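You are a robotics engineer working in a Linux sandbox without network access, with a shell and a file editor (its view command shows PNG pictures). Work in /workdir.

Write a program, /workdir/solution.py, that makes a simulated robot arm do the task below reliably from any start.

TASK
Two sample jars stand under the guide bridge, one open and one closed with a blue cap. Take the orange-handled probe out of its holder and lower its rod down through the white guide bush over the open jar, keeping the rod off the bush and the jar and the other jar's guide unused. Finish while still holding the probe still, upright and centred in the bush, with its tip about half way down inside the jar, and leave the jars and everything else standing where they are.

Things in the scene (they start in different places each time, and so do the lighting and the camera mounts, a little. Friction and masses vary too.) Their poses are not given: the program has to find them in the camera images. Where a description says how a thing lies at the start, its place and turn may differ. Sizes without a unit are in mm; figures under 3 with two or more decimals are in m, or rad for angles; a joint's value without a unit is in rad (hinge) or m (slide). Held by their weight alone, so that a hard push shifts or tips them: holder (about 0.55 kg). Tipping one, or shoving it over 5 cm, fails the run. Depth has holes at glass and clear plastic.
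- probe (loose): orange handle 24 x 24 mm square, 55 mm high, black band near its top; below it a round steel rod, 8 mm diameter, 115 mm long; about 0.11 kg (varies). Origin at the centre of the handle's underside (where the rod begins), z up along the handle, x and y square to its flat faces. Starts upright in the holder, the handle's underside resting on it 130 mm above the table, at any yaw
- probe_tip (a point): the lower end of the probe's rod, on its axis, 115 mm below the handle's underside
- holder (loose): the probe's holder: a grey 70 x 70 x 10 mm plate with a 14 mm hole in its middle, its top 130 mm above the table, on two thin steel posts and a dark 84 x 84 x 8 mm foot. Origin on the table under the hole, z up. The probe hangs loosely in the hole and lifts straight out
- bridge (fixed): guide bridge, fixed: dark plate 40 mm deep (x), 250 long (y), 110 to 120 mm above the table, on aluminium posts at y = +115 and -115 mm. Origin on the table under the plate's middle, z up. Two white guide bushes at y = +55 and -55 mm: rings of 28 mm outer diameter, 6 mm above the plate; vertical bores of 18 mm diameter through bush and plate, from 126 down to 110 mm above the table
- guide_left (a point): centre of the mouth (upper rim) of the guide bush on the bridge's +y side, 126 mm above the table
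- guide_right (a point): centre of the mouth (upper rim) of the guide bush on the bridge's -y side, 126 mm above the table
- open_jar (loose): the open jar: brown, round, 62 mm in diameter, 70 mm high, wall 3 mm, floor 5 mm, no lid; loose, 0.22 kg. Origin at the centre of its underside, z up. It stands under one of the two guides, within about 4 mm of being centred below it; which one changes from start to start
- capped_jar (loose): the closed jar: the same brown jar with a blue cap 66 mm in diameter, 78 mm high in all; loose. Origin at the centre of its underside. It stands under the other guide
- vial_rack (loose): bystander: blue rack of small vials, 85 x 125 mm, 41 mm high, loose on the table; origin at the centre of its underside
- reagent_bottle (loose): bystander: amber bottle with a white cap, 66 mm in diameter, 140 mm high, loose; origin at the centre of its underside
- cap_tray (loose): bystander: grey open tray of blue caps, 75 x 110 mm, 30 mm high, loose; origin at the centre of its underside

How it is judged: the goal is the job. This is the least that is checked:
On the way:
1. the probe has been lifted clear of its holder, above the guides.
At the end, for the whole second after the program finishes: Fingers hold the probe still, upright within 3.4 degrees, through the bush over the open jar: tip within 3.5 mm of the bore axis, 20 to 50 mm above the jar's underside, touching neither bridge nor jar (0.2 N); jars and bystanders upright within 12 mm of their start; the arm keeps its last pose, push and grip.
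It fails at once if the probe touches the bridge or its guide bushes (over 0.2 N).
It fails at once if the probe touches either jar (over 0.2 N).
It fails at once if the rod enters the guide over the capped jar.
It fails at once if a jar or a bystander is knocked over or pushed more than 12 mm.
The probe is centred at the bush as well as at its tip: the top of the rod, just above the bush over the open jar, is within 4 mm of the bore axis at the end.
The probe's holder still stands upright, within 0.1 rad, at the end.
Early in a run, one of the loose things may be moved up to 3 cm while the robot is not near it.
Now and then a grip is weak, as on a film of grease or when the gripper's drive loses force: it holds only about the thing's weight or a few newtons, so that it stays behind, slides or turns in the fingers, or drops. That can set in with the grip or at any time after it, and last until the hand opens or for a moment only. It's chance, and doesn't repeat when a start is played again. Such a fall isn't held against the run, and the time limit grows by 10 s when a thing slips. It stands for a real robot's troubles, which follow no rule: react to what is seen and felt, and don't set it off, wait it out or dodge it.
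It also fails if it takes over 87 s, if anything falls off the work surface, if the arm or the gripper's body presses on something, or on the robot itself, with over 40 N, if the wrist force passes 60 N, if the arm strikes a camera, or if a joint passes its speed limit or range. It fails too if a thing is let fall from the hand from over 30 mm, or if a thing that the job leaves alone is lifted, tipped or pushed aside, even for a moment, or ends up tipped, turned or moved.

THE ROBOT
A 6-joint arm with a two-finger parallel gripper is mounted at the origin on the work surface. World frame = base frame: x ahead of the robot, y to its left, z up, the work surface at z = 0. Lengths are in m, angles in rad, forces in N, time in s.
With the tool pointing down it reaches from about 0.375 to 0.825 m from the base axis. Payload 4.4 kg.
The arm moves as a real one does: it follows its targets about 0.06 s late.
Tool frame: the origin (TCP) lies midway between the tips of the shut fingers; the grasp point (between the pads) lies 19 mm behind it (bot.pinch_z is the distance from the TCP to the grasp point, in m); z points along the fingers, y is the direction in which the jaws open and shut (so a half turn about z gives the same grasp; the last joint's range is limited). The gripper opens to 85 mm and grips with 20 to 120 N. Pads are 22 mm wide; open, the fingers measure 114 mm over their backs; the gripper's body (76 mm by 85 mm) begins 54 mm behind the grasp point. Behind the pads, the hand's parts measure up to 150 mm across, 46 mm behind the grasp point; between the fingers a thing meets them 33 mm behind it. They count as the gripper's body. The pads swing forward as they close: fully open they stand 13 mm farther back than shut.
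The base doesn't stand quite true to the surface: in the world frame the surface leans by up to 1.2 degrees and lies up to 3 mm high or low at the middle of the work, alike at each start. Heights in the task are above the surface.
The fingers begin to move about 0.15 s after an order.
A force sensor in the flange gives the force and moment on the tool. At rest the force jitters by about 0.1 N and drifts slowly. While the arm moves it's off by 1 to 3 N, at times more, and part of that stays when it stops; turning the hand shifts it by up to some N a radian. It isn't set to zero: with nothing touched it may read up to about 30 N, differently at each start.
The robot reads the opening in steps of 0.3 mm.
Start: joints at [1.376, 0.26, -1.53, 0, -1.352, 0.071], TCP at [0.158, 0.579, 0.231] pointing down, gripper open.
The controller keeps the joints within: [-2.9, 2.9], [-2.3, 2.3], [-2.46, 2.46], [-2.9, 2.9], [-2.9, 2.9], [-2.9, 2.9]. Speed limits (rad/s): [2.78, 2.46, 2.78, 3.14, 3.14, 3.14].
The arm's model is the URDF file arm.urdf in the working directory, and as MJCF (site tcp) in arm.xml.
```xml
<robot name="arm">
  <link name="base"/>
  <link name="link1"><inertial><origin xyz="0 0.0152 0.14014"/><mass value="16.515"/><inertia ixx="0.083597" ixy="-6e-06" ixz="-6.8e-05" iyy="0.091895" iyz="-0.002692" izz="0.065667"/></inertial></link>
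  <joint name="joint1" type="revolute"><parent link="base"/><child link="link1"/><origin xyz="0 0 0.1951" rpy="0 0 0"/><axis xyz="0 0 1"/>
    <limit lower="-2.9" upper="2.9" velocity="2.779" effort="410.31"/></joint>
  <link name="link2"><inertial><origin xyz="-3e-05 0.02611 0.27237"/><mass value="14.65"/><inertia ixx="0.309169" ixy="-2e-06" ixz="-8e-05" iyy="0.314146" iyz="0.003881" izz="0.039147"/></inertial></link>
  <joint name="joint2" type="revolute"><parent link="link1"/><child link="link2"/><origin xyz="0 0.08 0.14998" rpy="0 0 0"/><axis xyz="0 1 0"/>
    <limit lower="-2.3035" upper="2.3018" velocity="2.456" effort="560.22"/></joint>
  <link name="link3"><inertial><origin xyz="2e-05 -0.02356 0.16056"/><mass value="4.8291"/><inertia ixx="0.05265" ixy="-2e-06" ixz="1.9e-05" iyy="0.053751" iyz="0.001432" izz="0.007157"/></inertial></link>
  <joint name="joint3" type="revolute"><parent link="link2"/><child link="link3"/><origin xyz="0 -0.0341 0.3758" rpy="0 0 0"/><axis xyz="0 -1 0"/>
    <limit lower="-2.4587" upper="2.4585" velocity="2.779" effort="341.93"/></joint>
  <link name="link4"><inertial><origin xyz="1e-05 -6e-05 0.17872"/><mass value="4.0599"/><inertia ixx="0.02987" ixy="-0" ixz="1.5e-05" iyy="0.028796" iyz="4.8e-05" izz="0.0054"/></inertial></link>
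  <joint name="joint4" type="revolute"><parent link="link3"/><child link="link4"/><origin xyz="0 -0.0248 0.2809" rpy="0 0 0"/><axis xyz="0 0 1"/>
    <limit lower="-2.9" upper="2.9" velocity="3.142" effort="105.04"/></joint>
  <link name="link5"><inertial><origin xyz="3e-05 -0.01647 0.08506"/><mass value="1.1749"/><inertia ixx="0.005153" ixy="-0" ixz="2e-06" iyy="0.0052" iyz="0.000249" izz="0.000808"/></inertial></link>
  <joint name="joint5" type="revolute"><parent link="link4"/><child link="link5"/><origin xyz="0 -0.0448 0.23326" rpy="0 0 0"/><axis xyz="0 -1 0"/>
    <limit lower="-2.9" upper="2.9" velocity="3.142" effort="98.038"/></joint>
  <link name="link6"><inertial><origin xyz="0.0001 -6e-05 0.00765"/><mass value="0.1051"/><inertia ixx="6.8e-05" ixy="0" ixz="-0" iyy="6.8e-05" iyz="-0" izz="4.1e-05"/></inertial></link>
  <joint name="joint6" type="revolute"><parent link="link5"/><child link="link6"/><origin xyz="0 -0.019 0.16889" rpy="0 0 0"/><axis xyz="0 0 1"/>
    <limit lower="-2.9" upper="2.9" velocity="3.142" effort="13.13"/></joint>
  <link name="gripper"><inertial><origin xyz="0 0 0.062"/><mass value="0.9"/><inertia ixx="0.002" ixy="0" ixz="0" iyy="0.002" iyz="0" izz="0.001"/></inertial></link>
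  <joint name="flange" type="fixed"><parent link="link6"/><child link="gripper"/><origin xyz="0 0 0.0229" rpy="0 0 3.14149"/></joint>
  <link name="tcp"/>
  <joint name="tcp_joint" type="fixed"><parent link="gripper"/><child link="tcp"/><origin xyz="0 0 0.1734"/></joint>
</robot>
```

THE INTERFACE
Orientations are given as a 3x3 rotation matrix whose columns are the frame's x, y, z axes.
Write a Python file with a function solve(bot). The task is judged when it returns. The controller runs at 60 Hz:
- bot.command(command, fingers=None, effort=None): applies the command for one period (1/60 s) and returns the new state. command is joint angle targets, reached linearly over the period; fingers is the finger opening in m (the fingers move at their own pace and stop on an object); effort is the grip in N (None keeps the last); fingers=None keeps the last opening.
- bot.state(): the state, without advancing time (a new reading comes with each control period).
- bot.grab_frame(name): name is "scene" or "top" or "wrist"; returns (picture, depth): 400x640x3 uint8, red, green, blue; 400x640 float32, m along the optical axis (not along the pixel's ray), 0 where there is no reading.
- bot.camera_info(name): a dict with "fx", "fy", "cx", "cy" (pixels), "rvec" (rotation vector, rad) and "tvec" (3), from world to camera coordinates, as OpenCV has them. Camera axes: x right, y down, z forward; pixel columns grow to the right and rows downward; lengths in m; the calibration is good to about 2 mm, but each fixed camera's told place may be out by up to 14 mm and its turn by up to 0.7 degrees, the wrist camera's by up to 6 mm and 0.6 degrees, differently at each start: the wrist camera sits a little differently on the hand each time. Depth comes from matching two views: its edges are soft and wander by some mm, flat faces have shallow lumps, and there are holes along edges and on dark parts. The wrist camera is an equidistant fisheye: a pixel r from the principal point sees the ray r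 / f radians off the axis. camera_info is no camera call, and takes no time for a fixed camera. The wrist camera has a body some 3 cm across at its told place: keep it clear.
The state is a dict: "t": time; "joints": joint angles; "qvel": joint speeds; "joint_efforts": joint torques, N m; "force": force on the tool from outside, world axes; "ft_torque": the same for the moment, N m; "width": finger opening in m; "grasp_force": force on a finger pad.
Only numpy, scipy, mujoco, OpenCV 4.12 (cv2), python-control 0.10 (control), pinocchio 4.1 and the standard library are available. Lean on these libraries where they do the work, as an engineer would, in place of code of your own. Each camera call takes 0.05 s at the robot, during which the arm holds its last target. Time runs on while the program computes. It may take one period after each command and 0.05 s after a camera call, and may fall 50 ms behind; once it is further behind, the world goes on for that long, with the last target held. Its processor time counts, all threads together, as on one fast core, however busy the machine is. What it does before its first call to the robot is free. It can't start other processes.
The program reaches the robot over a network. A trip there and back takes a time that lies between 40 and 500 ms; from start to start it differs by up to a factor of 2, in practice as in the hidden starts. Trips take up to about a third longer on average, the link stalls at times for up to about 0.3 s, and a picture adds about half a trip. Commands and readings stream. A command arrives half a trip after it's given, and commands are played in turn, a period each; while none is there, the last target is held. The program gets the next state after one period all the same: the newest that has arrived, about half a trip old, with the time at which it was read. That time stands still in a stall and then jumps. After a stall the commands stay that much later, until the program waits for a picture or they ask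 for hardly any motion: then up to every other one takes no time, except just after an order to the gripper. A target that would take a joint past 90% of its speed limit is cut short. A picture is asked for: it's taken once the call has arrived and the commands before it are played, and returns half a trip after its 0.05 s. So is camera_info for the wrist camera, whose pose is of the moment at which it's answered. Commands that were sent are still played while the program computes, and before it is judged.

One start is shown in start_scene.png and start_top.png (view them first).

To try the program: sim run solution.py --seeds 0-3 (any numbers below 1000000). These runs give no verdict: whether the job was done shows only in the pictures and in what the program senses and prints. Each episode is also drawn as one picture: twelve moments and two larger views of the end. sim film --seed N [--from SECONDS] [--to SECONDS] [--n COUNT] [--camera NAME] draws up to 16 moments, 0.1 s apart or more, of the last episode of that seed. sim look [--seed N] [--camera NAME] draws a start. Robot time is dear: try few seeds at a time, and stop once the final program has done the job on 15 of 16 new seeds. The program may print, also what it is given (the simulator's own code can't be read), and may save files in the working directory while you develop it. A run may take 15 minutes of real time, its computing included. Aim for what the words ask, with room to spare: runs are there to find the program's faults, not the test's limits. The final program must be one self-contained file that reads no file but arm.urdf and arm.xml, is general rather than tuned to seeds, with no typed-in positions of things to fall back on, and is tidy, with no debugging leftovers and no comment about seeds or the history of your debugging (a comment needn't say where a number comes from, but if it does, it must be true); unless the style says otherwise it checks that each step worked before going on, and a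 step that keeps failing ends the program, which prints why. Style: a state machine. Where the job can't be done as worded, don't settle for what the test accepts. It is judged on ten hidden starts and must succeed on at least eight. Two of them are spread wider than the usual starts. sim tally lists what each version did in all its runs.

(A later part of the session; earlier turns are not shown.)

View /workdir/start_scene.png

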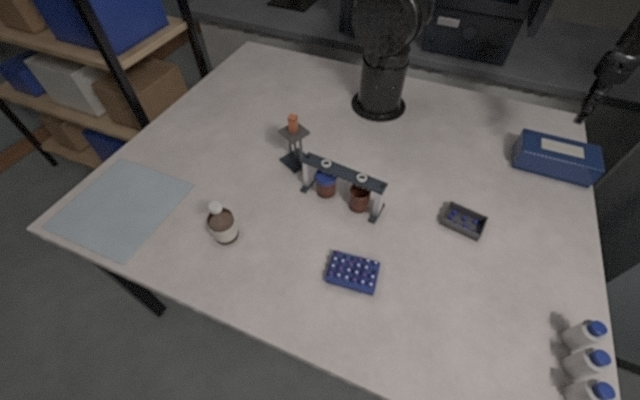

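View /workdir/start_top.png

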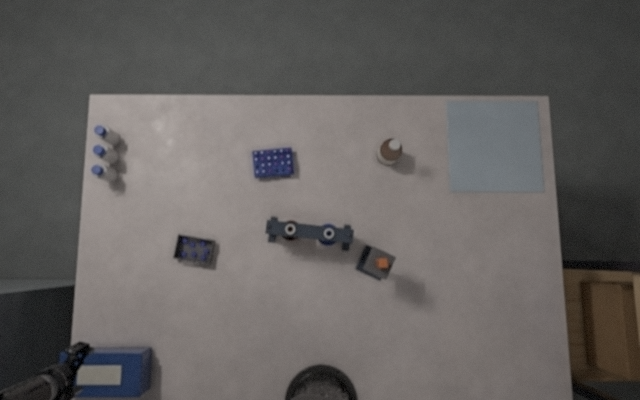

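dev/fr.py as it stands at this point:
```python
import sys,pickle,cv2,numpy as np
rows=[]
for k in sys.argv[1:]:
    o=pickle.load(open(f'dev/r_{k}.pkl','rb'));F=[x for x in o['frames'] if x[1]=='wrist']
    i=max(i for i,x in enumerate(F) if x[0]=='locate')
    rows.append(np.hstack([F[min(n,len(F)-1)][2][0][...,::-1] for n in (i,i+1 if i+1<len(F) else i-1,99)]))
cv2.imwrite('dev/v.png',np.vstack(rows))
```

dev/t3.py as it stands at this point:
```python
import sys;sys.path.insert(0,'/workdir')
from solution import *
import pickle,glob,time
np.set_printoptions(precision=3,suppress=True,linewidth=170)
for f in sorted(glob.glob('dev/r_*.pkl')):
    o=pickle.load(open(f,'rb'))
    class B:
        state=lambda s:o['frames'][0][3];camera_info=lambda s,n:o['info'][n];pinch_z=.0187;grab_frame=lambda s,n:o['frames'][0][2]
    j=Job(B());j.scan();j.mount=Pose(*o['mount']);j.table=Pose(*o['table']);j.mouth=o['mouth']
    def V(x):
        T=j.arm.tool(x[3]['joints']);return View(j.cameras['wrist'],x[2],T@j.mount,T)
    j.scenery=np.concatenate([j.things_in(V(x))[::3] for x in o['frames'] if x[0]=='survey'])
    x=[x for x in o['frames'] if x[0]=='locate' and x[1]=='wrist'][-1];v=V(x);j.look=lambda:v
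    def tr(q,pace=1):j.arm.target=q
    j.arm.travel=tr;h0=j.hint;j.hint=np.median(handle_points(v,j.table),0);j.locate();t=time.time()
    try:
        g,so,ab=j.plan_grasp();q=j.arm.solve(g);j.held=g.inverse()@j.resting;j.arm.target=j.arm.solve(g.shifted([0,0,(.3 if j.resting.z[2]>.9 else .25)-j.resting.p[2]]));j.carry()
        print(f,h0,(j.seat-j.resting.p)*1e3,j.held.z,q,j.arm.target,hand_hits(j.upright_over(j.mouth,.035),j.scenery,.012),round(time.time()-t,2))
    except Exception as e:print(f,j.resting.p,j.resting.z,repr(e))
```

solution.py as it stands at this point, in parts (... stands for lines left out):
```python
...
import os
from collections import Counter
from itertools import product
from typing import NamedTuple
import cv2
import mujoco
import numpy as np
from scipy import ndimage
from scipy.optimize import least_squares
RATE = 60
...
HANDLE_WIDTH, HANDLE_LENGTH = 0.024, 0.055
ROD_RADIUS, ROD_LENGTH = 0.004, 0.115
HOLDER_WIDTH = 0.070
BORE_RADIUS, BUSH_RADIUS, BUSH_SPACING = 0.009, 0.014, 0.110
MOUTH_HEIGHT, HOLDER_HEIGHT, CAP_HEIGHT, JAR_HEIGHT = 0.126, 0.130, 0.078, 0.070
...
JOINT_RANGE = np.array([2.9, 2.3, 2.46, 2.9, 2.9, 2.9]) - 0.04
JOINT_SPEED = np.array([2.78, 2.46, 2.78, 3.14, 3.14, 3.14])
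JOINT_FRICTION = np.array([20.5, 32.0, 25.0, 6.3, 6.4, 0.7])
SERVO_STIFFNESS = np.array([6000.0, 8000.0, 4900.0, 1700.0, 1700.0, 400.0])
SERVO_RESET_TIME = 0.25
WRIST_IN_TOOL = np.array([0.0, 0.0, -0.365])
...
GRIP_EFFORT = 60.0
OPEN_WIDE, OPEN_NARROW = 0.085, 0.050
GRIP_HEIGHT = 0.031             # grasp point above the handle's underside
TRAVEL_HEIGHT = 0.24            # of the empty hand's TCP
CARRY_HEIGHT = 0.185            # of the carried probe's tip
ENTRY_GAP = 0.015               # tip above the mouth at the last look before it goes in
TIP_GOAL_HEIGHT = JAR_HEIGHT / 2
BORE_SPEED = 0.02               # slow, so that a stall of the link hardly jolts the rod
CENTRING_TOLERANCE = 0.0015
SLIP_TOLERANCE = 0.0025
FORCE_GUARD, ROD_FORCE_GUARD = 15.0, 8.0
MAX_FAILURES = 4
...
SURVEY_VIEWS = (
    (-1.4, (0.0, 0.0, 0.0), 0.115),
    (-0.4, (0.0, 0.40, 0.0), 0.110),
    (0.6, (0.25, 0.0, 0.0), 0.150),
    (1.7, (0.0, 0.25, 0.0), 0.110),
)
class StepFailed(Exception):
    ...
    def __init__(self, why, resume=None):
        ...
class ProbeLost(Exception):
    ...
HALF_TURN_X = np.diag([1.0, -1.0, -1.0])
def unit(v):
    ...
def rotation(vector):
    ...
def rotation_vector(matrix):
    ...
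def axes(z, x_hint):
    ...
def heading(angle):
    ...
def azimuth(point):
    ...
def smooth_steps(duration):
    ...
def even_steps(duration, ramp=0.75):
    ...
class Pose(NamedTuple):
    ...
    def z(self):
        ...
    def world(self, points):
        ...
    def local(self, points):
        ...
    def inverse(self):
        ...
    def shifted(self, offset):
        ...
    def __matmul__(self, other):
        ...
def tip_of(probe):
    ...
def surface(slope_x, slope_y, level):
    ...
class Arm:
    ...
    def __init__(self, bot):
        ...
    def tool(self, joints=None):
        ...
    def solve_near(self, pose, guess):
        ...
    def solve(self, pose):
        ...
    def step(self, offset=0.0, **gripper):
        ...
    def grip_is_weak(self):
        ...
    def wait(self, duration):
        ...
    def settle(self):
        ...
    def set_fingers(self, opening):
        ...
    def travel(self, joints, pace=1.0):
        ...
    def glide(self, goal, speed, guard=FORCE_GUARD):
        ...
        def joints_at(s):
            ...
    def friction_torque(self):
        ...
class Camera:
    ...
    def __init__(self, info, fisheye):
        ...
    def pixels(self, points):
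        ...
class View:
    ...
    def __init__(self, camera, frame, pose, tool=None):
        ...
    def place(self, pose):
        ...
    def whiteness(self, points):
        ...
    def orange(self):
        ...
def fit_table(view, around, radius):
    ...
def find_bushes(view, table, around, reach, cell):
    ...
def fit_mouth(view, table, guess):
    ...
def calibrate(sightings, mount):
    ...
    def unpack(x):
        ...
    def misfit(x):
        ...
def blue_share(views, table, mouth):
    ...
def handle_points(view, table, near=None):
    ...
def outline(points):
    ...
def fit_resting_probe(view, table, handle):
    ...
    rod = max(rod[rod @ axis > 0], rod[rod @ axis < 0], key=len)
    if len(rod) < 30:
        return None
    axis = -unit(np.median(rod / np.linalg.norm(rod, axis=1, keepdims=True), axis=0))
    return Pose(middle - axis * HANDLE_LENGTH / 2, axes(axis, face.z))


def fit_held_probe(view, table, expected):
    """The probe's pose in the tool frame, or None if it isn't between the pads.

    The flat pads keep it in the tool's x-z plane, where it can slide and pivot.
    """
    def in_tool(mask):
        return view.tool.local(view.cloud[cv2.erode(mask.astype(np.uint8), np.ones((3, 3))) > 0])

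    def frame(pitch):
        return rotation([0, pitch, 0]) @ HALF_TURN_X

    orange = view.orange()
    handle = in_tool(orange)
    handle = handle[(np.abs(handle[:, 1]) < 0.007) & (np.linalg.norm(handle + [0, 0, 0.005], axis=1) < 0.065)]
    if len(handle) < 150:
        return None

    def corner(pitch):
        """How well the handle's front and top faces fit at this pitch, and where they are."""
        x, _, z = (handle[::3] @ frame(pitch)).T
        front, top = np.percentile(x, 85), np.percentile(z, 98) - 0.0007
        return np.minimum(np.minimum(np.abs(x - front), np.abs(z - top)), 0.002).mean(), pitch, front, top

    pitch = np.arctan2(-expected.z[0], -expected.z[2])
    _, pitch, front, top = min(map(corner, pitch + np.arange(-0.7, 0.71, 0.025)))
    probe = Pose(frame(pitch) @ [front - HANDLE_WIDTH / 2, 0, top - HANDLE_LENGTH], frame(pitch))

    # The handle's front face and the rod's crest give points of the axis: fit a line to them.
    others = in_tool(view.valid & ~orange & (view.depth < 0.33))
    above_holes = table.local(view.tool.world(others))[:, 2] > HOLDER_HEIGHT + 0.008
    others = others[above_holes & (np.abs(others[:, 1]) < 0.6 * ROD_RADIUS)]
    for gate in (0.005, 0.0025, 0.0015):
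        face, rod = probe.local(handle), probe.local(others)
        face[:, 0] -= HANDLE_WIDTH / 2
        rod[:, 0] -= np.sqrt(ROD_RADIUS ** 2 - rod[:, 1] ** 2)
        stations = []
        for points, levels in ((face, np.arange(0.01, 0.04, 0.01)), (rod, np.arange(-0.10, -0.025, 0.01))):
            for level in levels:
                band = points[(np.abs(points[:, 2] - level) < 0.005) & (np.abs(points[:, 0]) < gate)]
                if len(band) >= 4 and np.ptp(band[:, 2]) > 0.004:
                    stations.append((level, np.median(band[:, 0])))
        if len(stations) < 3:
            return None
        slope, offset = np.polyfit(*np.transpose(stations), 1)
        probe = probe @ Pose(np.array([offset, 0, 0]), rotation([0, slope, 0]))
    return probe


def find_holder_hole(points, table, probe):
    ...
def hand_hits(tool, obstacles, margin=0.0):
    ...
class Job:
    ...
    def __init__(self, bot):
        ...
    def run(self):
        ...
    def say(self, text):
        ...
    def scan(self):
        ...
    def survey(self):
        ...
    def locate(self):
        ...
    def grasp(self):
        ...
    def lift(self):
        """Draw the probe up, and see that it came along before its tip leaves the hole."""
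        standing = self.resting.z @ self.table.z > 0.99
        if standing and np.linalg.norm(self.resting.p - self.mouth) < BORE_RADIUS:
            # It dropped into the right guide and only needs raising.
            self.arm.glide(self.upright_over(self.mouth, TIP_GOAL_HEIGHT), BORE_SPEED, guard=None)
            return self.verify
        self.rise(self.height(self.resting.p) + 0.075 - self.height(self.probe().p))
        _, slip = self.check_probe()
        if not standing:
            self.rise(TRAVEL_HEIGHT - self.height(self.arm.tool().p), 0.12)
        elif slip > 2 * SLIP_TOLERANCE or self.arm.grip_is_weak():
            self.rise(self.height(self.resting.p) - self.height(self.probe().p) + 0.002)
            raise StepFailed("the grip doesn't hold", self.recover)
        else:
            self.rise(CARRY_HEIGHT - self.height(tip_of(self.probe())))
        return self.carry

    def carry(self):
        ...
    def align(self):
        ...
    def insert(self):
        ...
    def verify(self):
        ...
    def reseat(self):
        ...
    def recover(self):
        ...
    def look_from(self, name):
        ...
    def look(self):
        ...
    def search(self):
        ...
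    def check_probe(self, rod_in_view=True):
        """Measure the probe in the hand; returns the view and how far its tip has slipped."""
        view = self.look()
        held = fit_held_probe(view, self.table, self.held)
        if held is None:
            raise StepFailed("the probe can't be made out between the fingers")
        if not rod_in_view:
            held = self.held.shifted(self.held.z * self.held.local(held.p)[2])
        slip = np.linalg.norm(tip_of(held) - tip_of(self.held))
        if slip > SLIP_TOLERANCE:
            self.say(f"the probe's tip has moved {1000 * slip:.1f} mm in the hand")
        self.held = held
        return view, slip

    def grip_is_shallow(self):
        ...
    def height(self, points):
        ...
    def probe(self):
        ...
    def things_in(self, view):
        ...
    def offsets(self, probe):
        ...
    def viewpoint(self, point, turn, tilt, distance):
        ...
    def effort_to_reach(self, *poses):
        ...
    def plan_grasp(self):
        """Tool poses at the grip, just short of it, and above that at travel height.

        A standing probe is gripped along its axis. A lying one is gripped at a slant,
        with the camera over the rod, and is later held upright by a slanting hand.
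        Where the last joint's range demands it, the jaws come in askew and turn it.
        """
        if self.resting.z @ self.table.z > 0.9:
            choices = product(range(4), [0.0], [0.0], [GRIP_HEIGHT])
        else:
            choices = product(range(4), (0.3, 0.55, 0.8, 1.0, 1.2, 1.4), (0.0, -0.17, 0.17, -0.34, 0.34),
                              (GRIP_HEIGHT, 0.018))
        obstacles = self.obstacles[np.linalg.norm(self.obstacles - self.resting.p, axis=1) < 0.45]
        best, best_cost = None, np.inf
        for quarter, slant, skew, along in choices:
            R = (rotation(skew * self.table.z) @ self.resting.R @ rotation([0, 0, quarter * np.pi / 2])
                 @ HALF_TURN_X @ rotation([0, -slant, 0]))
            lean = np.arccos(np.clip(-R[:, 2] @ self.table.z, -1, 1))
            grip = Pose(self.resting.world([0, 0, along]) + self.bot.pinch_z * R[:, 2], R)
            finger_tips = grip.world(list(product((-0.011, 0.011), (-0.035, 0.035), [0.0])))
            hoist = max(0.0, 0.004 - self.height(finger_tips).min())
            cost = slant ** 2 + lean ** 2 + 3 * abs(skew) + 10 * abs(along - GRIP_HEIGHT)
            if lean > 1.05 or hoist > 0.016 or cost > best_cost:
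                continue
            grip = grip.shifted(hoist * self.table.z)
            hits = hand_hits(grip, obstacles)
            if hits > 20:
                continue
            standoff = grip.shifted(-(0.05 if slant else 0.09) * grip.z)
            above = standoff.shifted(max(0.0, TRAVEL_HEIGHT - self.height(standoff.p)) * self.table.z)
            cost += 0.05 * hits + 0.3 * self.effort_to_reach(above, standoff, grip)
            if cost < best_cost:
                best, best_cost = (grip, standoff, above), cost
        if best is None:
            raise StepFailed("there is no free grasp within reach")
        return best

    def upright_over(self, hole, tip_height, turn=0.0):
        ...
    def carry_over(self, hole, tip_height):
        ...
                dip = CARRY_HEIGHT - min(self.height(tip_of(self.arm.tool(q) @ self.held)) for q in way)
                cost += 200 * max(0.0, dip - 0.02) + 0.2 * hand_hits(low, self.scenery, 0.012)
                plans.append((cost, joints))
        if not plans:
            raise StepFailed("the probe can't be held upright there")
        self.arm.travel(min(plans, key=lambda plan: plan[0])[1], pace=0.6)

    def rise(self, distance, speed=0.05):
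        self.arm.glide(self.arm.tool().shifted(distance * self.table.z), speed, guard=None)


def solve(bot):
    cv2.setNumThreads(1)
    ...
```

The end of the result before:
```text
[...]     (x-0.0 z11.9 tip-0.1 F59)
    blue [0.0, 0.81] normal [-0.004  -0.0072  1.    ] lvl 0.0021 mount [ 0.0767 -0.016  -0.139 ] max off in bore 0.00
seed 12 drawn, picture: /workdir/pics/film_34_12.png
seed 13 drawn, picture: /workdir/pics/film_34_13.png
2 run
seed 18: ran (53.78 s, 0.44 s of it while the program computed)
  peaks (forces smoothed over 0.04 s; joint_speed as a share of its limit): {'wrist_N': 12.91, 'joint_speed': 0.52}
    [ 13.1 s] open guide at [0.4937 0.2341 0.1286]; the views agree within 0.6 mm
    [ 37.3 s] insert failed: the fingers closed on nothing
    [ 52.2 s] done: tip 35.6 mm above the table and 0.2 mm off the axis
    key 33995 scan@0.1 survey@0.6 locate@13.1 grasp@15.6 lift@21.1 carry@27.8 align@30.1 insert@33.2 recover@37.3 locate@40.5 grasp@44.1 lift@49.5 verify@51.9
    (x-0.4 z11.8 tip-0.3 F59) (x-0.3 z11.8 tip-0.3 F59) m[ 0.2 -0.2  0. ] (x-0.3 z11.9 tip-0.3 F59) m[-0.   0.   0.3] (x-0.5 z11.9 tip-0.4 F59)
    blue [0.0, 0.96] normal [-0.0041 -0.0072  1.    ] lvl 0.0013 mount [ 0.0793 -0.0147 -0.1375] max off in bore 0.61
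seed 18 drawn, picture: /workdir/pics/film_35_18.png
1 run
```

```bash
cd /workdir; python dev/fr.py 37577 45140 43774 26507; python dev/t3.py | grep 'Fail'
```

View /workdir/dev/v.png

```text
dev/r_37577.pkl [0.53  0.026 0.013] [0.266 0.964 0.011] StepFailed('there is no free grasp within reach')
dev/r_45140.pkl [0.69  0.11  0.015] [0.528 0.849 0.012] StepFailed('there is no free grasp within reach')
```

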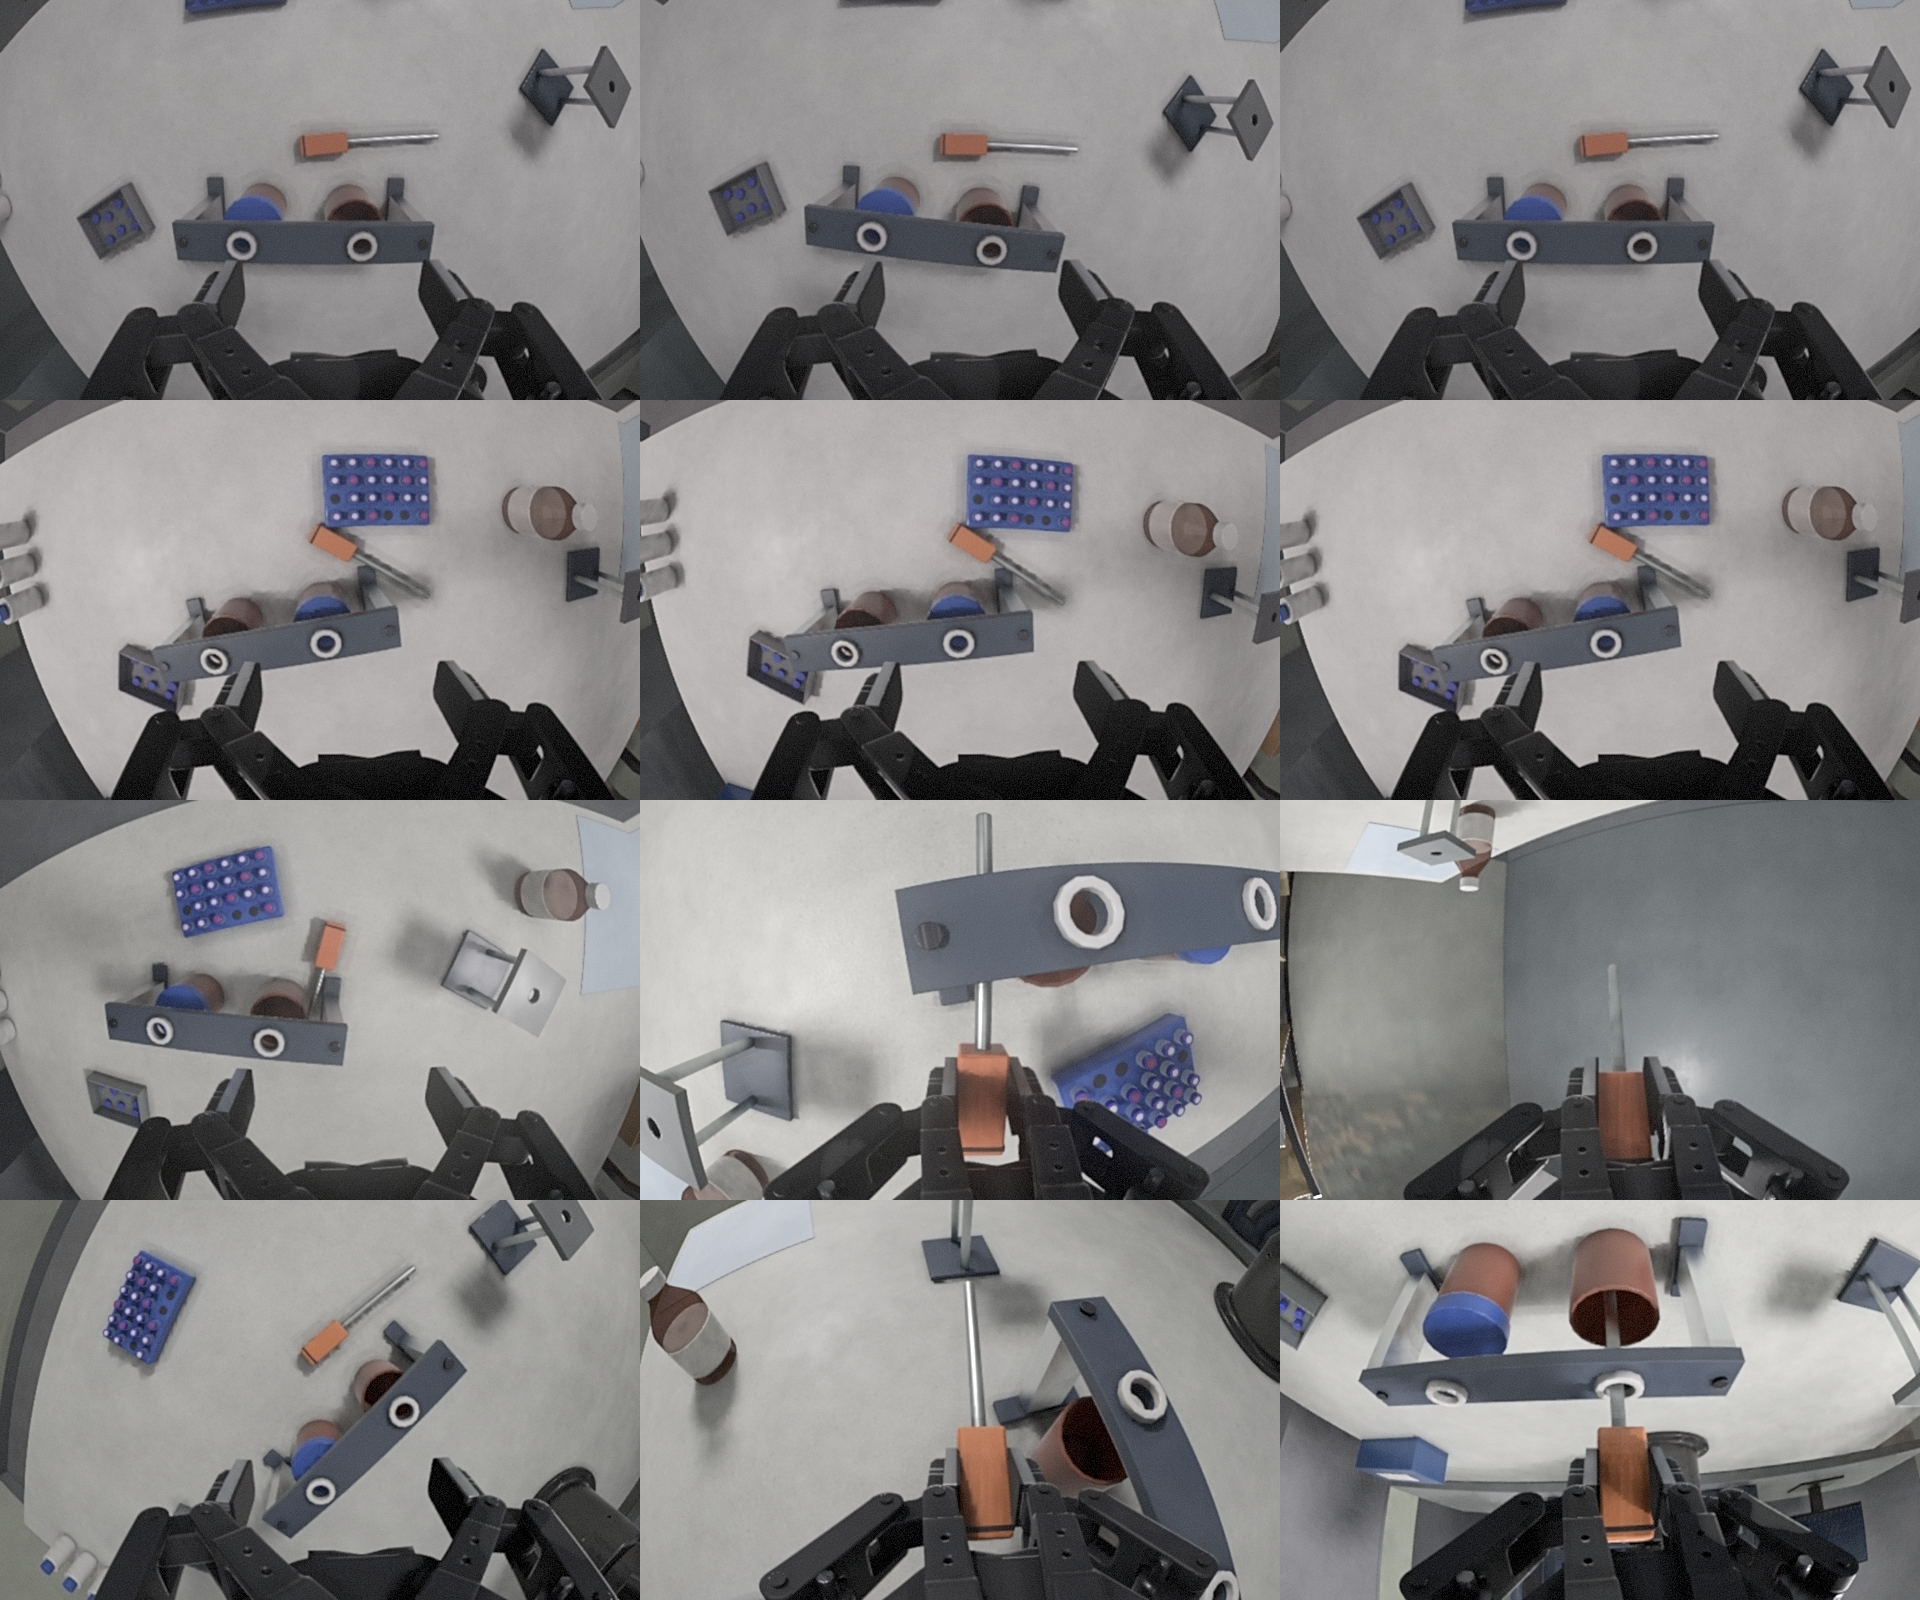

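```bash
cd /workdir; python - <<'E'
s=open('solution.py').read()
def R(a,b):
    global s
    assert a in s,a
    s=s.replace(a,b)
R("Where the last joint's range demands it, the jaws come in askew and turn it.","Where the last joint's range or a neighbour demands it, the jaws come in askew\n        or rolled, and turn it as they shut.")
R("product(range(4), [0.0], [0.0], [GRIP_HEIGHT])","product(range(4), [0.0], [0.0], [0.0], [GRIP_HEIGHT])")
R("                              (GRIP_HEIGHT, 0.018))","                              (0.0, -0.25, 0.25), (GRIP_HEIGHT, 0.018))")
R("for quarter, slant, skew, along in","for quarter, slant, skew, roll, along in")
R("quarter * np.pi / 2])","quarter * np.pi / 2 + roll])")
R("hits = hand_hits(grip, obstacles)","hits = sum(hand_hits(grip.shifted(up * self.table.z), obstacles) for up in (0.0, 0.05))")
R('''        self.rise(self.height(self.resting.p) + 0.075''','''        if not standing:
            self.draw_out()
        self.rise(self.height(self.resting.p) + 0.075''')
R('''    def rise(self''','''    def draw_out(self):
        """Pull a lying probe back along its axis until nothing hangs over its rod."""
        back = unit(np.cross(self.table.z, np.cross(self.probe().z, self.table.z)))
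        x, y, z = Pose(self.probe().p, axes(self.table.z, back)).local(self.obstacles).T
        overhang = x[(x > -ROD_LENGTH - 0.01) & (x < 0) & (np.abs(y) < 0.015) & (z > 0.02)]
        if len(overhang) > 5:
            self.rise(0.015)
            self.arm.glide(self.arm.tool().shifted((overhang.max() + ROD_LENGTH + 0.015) * back), 0.08)

    def rise(self''')
R("def fit_held_probe(view, table, expected):","def fit_held_probe(view, table, pitch, rod_in_view):")
R("where it can slide and pivot.\n","where it can slide and pivot;\n    `pitch` is a rough guess at the rod's angle from the tool's z axis.\n")
R("    pitch = np.arctan2(-expected.z[0], -expected.z[2])\n","")
R("    for gate in (0.005, 0.0025, 0.0015):","    for gate in (0.006, 0.004, 0.0025, 0.0015):")
R('''rotation([0, slope, 0]))
    return probe
''','''rotation([0, slope, 0]))
    return probe if len(stations) >= 6 or not rod_in_view else None
''')
R('''        held = fit_held_probe(view, self.table, self.held)
        if held is None:
''','''        pitch = np.arctan2(-self.held.z[0], -self.held.z[2])
        for guess in (pitch, pitch - 0.7, pitch + 0.7):
            held = fit_held_probe(view, self.table, guess, rod_in_view)
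            if held is not None:
                break
        else:
''')
R("_, slip = self.check_probe()\n        if not standing","_, slip = self.check_probe(rod_in_view=False)\n        if not standing")
R('''self.height(self.arm.tool().p), 0.12)
        elif''','''self.height(self.arm.tool().p), 0.12)
            self.check_probe()
        elif''')
R('''returns the view and how far its tip has slipped."""''','''returns the view and how far its tip has slipped.

        While the rod is hidden, only a slide along the probe's axis is taken from the picture.
        """''')
open('solution.py','w').write(s)
E
python dev/t3.py | grep '37577\|43774\|45140\|26507\|13099\|Fail\|Error'; sed -n '/^class Job/,$p' solution.py
```

```text
dev/r_13099.pkl [ 0.431 -0.154  0.179] [0. 0. 0.] [-0.841 -0.    -0.54 ] [ 0.537  0.791 -1.412 -0.316 -1.416  2.656] [ 0.673  1.062 -0.634 -0.808 -2.06  -1.024] 0 0.09
dev/r_26507.pkl [ 0.457 -0.243  0.162] [0. 0. 0.] [-0.518  0.169 -0.839] [ 0.437  1.1   -1.177 -0.59  -1.718  2.597] [ 0.044  0.467 -1.202  0.109 -2.036  0.502] 0 0.09
dev/r_37577.pkl [0.53  0.026 0.013] [0.266 0.964 0.011] StepFailed('there is no free grasp within reach')
dev/r_43774.pkl [ 0.673 -0.196  0.179] [0. 0. 0.] [-0.985 -0.    -0.17 ] [ 0.049  0.94  -1.017  0.063 -1.338 -2.731] [ 0.581  0.206 -2.185 -1.715 -1.204 -0.746] 3 0.13
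dev/r_45140.pkl [0.69  0.11  0.015] [0.528 0.849 0.012] StepFailed('there is no free grasp within reach')
class Job:
    """Each state is a method that does one step, checks it and returns the next state."""

    def __init__(self, bot):
        self.bot = bot
        self.arm = Arm(bot)
        self.cameras = {name: Camera(bot.camera_info(name), name == "wrist") for name in ("wrist", "top", "scene")}
        self.mount = self.arm.tool().inverse() @ self.cameras["wrist"].told
        self.table = None       # the table's frame
        self.bridge = None      # the point midway between the two mouths
        self.mouth = None       # the mouth of the bush over the open jar
        self.seat = None        # the mouth of the holder's hole
        self.hint = None        # where the handle is expected
        self.resting = None     # the probe's pose before it is gripped
        self.obstacles = None   # surface points of the other things around it
        self.scenery = None     # surface points of the things around the bridge
        self.held = None        # the probe's pose in the tool frame

    def run(self):
        state, failures = self.scan, Counter()
        while state is not None:
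            name = state.__name__
            self.say(name)
            try:
                state = state()
                continue
            except ProbeLost as error:
                why, state = error, self.recover
            except StepFailed as error:
                why, state = error, error.resume or state
            failures[name] += 1
            self.say(f"{name} failed: {why}")
            if failures[name] >= MAX_FAILURES:
                self.say(f"giving up: {name} failed {MAX_FAILURES} times")
                return

    def say(self, text):
        print(f"[{self.bot.state()['t']:5.1f} s] {text}")

    # ---- states

    def scan(self):
        """Find the table and the bridge roughly with a fixed camera."""
        middle = np.array([0.55, 0.0, 0.0])
        for name in ("top", "scene"):
            view = self.look_from(name)
            try:
                self.table = fit_table(view, middle, 0.5)
                self.bridge = find_bushes(view, self.table, middle, 0.6, 0.0025).mean(axis=0)
            except StepFailed:
                continue
            handle = handle_points(view, self.table)
            self.hint = None if handle is None else np.median(handle, axis=0)
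            return self.survey
        raise StepFailed("neither fixed camera shows the guide bridge")

    def survey(self):
        """Look at the bridge from several sides: calibrate the wrist camera, pick the guide."""
        sightings = []
        for turn, tilt, distance in SURVEY_VIEWS:
            try:
                self.arm.travel(self.viewpoint(self.bridge, turn, tilt, distance))
                view = self.look()
                table = fit_table(view, self.bridge, 0.28)
                mouths = np.array([fit_mouth(view, table, guess)
                                   for guess in find_bushes(view, table, self.bridge, 0.12, 0.001)])
            except StepFailed as error:
                self.say(f"view skipped: {error}")
                continue
            if sightings and np.linalg.norm(mouths[0] - sightings[0][1][0]) > BUSH_SPACING / 2:
                mouths = mouths[::-1]
            sightings.append((view, mouths, table))
        if len(sightings) < 3:
            raise StepFailed("too few views show both bushes", self.scan)
        mount, mouths, table, misfit = calibrate(sightings, self.mount)
        if misfit > 0.0025:
            raise StepFailed(f"the views of the bushes disagree by {1000 * misfit:.1f} mm")
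        self.mount, self.table = mount, table
        views = [view for view, _, _ in sightings]
        for view in views:
            view.place(view.tool @ mount)
        blue = [blue_share(views, table, mouth) for mouth in mouths]
        if abs(blue[0] - blue[1]) < 0.3:
            raise StepFailed("the capped jar can't be told from the open one")
        self.mouth = mouths[np.argmin(blue)]
        self.scenery = np.concatenate([self.things_in(view)[::3] for view in views])
        self.say(f"open guide at {self.mouth.round(4)}; the views agree within {1000 * misfit:.1f} mm")
        return self.locate

    def locate(self):
        """Measure the resting probe from above."""
        if self.hint is None:
            self.hint = self.search()
        hint, self.hint = self.hint, None
        for _ in range(3):
            distance = max(0.055, TRAVEL_HEIGHT - self.height(hint))
            self.arm.travel(self.viewpoint(hint, np.clip(self.arm.target[5], -1, 1), (0, 0, 0), distance))
            view = self.look()
            handle = handle_points(view, self.table, hint)
            if handle is None:
                raise StepFailed("the handle is not where it was expected")
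            expected, hint = hint, np.median(handle, axis=0)
            self.resting = fit_resting_probe(view, self.table, handle)
            if self.resting is not None and np.linalg.norm(hint - expected) < 0.04:
                break
        else:
            raise StepFailed("the probe's pose can't be made out")
        points = self.things_in(view)
        hole = find_holder_hole(points, self.table, self.resting)
        if hole is not None or self.seat is None:
            self.seat = self.resting.p if hole is None else hole
        x, y, z = self.resting.local(points).T
        on_probe = (np.hypot(x, y) < np.where(z > -0.006, 0.022, 0.009)) & (z < HANDLE_LENGTH + 0.008)
        self.obstacles = points[~on_probe]
        self.hint = hint
        return self.grasp

    def grasp(self):
        """Come in along the fingers and close them on two flat faces of the handle."""
        try:
            grip, standoff, above = self.plan_grasp()
            self.arm.step(fingers=OPEN_NARROW)
            self.arm.travel(self.arm.solve(above))
            if np.linalg.norm(above.p - standoff.p) > 0.02:
                self.arm.glide(standoff, 0.12)
            self.arm.glide(grip, 0.05)
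            self.arm.set_fingers(0.0)
            if abs(self.arm.state["width"] - HANDLE_WIDTH) > 0.003:
                raise StepFailed(f"the fingers stopped at {1000 * self.arm.state['width']:.0f} mm")
            if self.arm.grip_is_weak():
                raise StepFailed("the grip has no force")
        except StepFailed as error:
            raise StepFailed(str(error), self.recover)
        self.arm.holding = True
        self.held = grip.inverse() @ self.resting
        return self.lift

    def lift(self):
        """Draw the probe up, and see that it came along before its tip leaves the hole."""
        standing = self.resting.z @ self.table.z > 0.99
        if standing and np.linalg.norm(self.resting.p - self.mouth) < BORE_RADIUS:
            # It dropped into the right guide and only needs raising.
            self.arm.glide(self.upright_over(self.mouth, TIP_GOAL_HEIGHT), BORE_SPEED, guard=None)
            return self.verify
        if not standing:
            self.draw_out()
        self.rise(self.height(self.resting.p) + 0.075 - self.height(self.probe().p))
        _, slip = self.check_probe(rod_in_view=False)
        if not standing:
            self.rise(TRAVEL_HEIGHT - self.height(self.arm.tool().p), 0.12)
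            self.check_probe()
        elif slip > 2 * SLIP_TOLERANCE or self.arm.grip_is_weak():
            self.rise(self.height(self.resting.p) - self.height(self.probe().p) + 0.002)
            raise StepFailed("the grip doesn't hold", self.recover)
        else:
            self.rise(CARRY_HEIGHT - self.height(tip_of(self.probe())))
        return self.carry

    def carry(self):
        """Bring the probe, upright, over the open jar's guide."""
        self.carry_over(self.mouth, TIP_GOAL_HEIGHT)
        return self.align

    def align(self):
        """With rod and bush in one picture, centre the rod and lower it to just above the mouth."""
        slips = 0
        for _ in range(6):
            view, slip = self.check_probe()
            slips += slip > SLIP_TOLERANCE
            if slips > 1 or self.arm.grip_is_weak() or self.grip_is_shallow():
                raise StepFailed("the grip doesn't hold", self.reseat)
            if unit(view.pose.p - self.mouth) @ self.table.z > 0.85:    # a slanting view blurs the ring
                self.mouth = (self.mouth + fit_mouth(view, self.table, self.mouth)) / 2
            at_tip, at_top, tip_height = self.offsets(view.tool @ self.held)
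            gap, centred = tip_height - MOUTH_HEIGHT, max(at_tip, at_top) < CENTRING_TOLERANCE
            if centred and gap < ENTRY_GAP + 0.005 and slip < SLIP_TOLERANCE:
                return self.insert
            if gap < ENTRY_GAP / 2:
                self.rise(ENTRY_GAP - gap, BORE_SPEED)
            self.arm.glide(self.upright_over(self.mouth, MOUTH_HEIGHT + ENTRY_GAP), 0.04)
        raise StepFailed("the rod doesn't come to the bore's axis")

    def insert(self):
        """Move the rod along the bore's axis: first to the jar's rim, then to its final depth."""
        outside = self.height(tip_of(self.probe())) > JAR_HEIGHT + 0.01
        goal = self.upright_over(self.mouth, JAR_HEIGHT if outside else TIP_GOAL_HEIGHT)
        try:
            self.arm.glide(goal, BORE_SPEED, guard=ROD_FORCE_GUARD)
        except StepFailed as error:
            raise StepFailed(str(error), self.verify)
        return self.verify

    def verify(self):
        """Check that the probe is held still, centred and at the right depth."""
        view, slip = self.check_probe(rod_in_view=False)
        if slip > SLIP_TOLERANCE or self.arm.grip_is_weak():
            view, slip = self.check_probe(rod_in_view=False)
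            if slip > 0.0005 or self.grip_is_shallow():
                raise StepFailed("the probe is sliding out of the fingers", self.reseat)
        at_tip, at_top, tip_height = self.offsets(view.tool @ self.held)
        if tip_height > TIP_GOAL_HEIGHT + 0.004:
            return self.insert
        if tip_height < TIP_GOAL_HEIGHT - 0.004:
            raise StepFailed("the tip is too deep", self.insert)
        if max(at_tip, at_top) > CENTRING_TOLERANCE:
            raise StepFailed("the rod is off the bore's axis", self.insert)
        self.say(f"done: tip {1000 * tip_height:.1f} mm above the table and {1000 * at_tip:.1f} mm off the axis")
        return None

    def reseat(self):
        """Stand the probe in its holder again, to grip it afresh."""
        self.check_probe(rod_in_view=False)
        self.rise(CARRY_HEIGHT - self.height(tip_of(self.probe())), 1.5 * BORE_SPEED)
        self.carry_over(self.seat, HOLDER_HEIGHT - ROD_LENGTH)
        self.check_probe()
        self.arm.glide(self.upright_over(self.seat, HOLDER_HEIGHT + ENTRY_GAP), 0.05)
        self.arm.glide(self.upright_over(self.seat, HOLDER_HEIGHT - ROD_LENGTH + 0.002), 0.04, guard=ROD_FORCE_GUARD)
        return self.recover

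    def recover(self):
        """Open the hand and back it off, to look for the probe again."""
        self.arm.holding = False
        self.arm.settle()
        low = self.height(self.arm.tool().p) < TRAVEL_HEIGHT - 0.01
        if self.held is not None:
            self.hint = self.probe().world([0, 0, HANDLE_LENGTH]) if low else None
        self.held = None
        if low:
            self.arm.set_fingers(OPEN_NARROW)
            self.rise(TRAVEL_HEIGHT - self.height(self.arm.tool().p), 0.1)
        self.arm.set_fingers(OPEN_WIDE)
        return self.locate

    # ---- sensing

    def look_from(self, name):
        camera = self.cameras[name]
        return View(camera, self.bot.grab_frame(name), camera.told)

    def look(self):
        """A wrist picture, taken again if the arm crept meanwhile."""
        for _ in range(4):
            before = self.bot.state()["joints"]
            frame = self.bot.grab_frame("wrist")
            self.arm.step()
            if np.abs(self.arm.state["joints"] - before).max() < 0.001:
                break
        tool = self.arm.tool(self.arm.state["joints"])
        return View(self.cameras["wrist"], frame, tool @ self.mount, tool)

    def search(self):
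        """The handle's rough place from any camera, swinging the arm aside if none sees it."""
        for name in ("wrist", "top", "scene"):
            view = self.look() if name == "wrist" else self.look_from(name)
            handle = handle_points(view, self.table if name == "wrist" else fit_table(view, self.bridge, 0.5))
            if handle is not None:
                return np.median(handle, axis=0)
        self.arm.travel(self.arm.target + [0.7 if self.arm.target[0] < 0.5 else -1.4, 0, 0, 0, 0, 0])
        raise StepFailed("no camera shows the probe")

    def check_probe(self, rod_in_view=True):
        """Measure the probe in the hand; returns the view and how far its tip has slipped.

        While the rod is hidden, only a slide along the probe's axis is taken from the picture.
        """
        view = self.look()
        pitch = np.arctan2(-self.held.z[0], -self.held.z[2])
        for guess in (pitch, pitch - 0.7, pitch + 0.7):
            held = fit_held_probe(view, self.table, guess, rod_in_view)
            if held is not None:
                break
        else:
            raise StepFailed("the probe can't be made out between the fingers")
        if not rod_in_view:
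            held = self.held.shifted(self.held.z * self.held.local(held.p)[2])
        slip = np.linalg.norm(tip_of(held) - tip_of(self.held))
        if slip > SLIP_TOLERANCE:
            self.say(f"the probe's tip has moved {1000 * slip:.1f} mm in the hand")
        self.held = held
        return view, slip

    def grip_is_shallow(self):
        """Whether the handle has slid out from under the middle of the pads."""
        return self.held.local([0, 0, -self.bot.pinch_z])[2] > HANDLE_LENGTH

    def height(self, points):
        return self.table.local(points)[..., 2]

    def probe(self):
        return self.arm.tool() @ self.held

    def things_in(self, view):
        """Surface points of what stands on the table."""
        points = view.cloud[::2, ::2][view.valid[::2, ::2] & (view.depth[::2, ::2] < 0.7)]
        heights = self.height(points)
        return points[(heights > 0.006) & (heights < 0.15)]

    def offsets(self, probe):
        """The distances of the rod's tip and top from the bore's axis, and the tip's height."""
        tip, top = Pose(self.mouth, self.table.R).local([tip_of(probe), probe.p])
        return np.hypot(*tip[:2]), np.hypot(*top[:2]), self.height(tip_of(probe))

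    # ---- planning and moving

    def viewpoint(self, point, turn, tilt, distance):
        """Joint angles that show the wrist camera a point this far beyond the fingers."""
        R = axes(np.array([0.0, 0.0, -1.0]), heading(azimuth(point) - turn)) @ rotation(tilt)
        tool = Pose(point - R @ [0.04, 0.0, distance], R)
        for inward in (0.0, 0.04, -0.04, 0.08, -0.08):
            joints = self.arm.solve(tool.shifted(-inward * heading(azimuth(point))))
            if joints is not None:
                return joints
        return None

    def effort_to_reach(self, *poses):
        """Joint travel to the first pose; infinite unless all are safely within reach."""
        solutions = []
        for pose in poses:
            joints = self.arm.solve(pose)
            wrist = pose.world(WRIST_IN_TOOL)
            if joints is None or any(np.linalg.norm(wrist - self.cameras[name].told.p) < 0.2
                                     for name in ("top", "scene")):
                return np.inf
            solutions.append(joints)
        return np.abs(solutions[0] - self.arm.target).max() + np.ptp(solutions, axis=0).max()

    def plan_grasp(self):
        """Tool poses at the grip, just short of it, and above that at travel height.

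        A standing probe is gripped along its axis. A lying one is gripped at a slant,
        with the camera over the rod, and is later held upright by a slanting hand.
        Where the last joint's range or a neighbour demands it, the jaws come in askew
        or rolled, and turn it as they shut.
        """
        if self.resting.z @ self.table.z > 0.9:
            choices = product(range(4), [0.0], [0.0], [0.0], [GRIP_HEIGHT])
        else:
            choices = product(range(4), (0.3, 0.55, 0.8, 1.0, 1.2, 1.4), (0.0, -0.17, 0.17, -0.34, 0.34),
                              (0.0, -0.25, 0.25), (GRIP_HEIGHT, 0.018))
        obstacles = self.obstacles[np.linalg.norm(self.obstacles - self.resting.p, axis=1) < 0.45]
        best, best_cost = None, np.inf
        for quarter, slant, skew, roll, along in choices:
            R = (rotation(skew * self.table.z) @ self.resting.R @ rotation([0, 0, quarter * np.pi / 2 + roll])
                 @ HALF_TURN_X @ rotation([0, -slant, 0]))
            lean = np.arccos(np.clip(-R[:, 2] @ self.table.z, -1, 1))
            grip = Pose(self.resting.world([0, 0, along]) + self.bot.pinch_z * R[:, 2], R)
            finger_tips = grip.world(list(product((-0.011, 0.011), (-0.035, 0.035), [0.0])))
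            hoist = max(0.0, 0.004 - self.height(finger_tips).min())
            cost = slant ** 2 + lean ** 2 + 3 * abs(skew) + 10 * abs(along - GRIP_HEIGHT)
            if lean > 1.05 or hoist > 0.016 or cost > best_cost:
                continue
            grip = grip.shifted(hoist * self.table.z)
            hits = sum(hand_hits(grip.shifted(up * self.table.z), obstacles) for up in (0.0, 0.05))
            if hits > 20:
                continue
            standoff = grip.shifted(-(0.05 if slant else 0.09) * grip.z)
            above = standoff.shifted(max(0.0, TRAVEL_HEIGHT - self.height(standoff.p)) * self.table.z)
            cost += 0.05 * hits + 0.3 * self.effort_to_reach(above, standoff, grip)
            if cost < best_cost:
                best, best_cost = (grip, standoff, above), cost
        if best is None:
            raise StepFailed("there is no free grasp within reach")
        return best

    def upright_over(self, hole, tip_height, turn=0.0):
        """The tool pose that stands the held probe on a hole's axis, tip at this height."""
        R = axes(self.table.z, rotation(turn * self.table.z) @ np.cross(self.probe().R[:, 1], self.table.z))
        origin = hole + (tip_height + ROD_LENGTH - self.height(hole)) * self.table.z
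        return Pose(origin, R) @ self.held.inverse()

    def carry_over(self, hole, tip_height):
        """Carry the probe over a hole, turned so that the way there and down is free."""
        plans = []
        for turn in azimuth(hole) - azimuth(self.arm.tool().p) + np.arange(18) * np.pi / 9:
            high, low = (self.upright_over(hole, h, turn) for h in (CARRY_HEIGHT, tip_height))
            cost = self.effort_to_reach(high, low)
            if np.isfinite(cost):
                joints = self.arm.solve(high)
                way = np.linspace(self.arm.target, joints, 9)
                dip = CARRY_HEIGHT - min(self.height(tip_of(self.arm.tool(q) @ self.held)) for q in way)
                cost += 200 * max(0.0, dip - 0.02) + 0.2 * hand_hits(low, self.scenery, 0.012)
                plans.append((cost, joints))
        if not plans:
            raise StepFailed("the probe can't be held upright there")
        self.arm.travel(min(plans, key=lambda plan: plan[0])[1], pace=0.6)

    def draw_out(self):
        """Pull a lying probe back along its axis until nothing hangs over its rod."""
        back = unit(np.cross(self.table.z, np.cross(self.probe().z, self.table.z)))
        x, y, z = Pose(self.probe().p, axes(self.table.z, back)).local(self.obstacles).T
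        overhang = x[(x > -ROD_LENGTH - 0.01) & (x < 0) & (np.abs(y) < 0.015) & (z > 0.02)]
        if len(overhang) > 5:
            self.rise(0.015)
            self.arm.glide(self.arm.tool().shifted((overhang.max() + ROD_LENGTH + 0.015) * back), 0.08)

    def rise(self, distance, speed=0.05):
        self.arm.glide(self.arm.tool().shifted(distance * self.table.z), speed, guard=None)


def solve(bot):
    cv2.setNumThreads(1)
    Job(bot).run()
```

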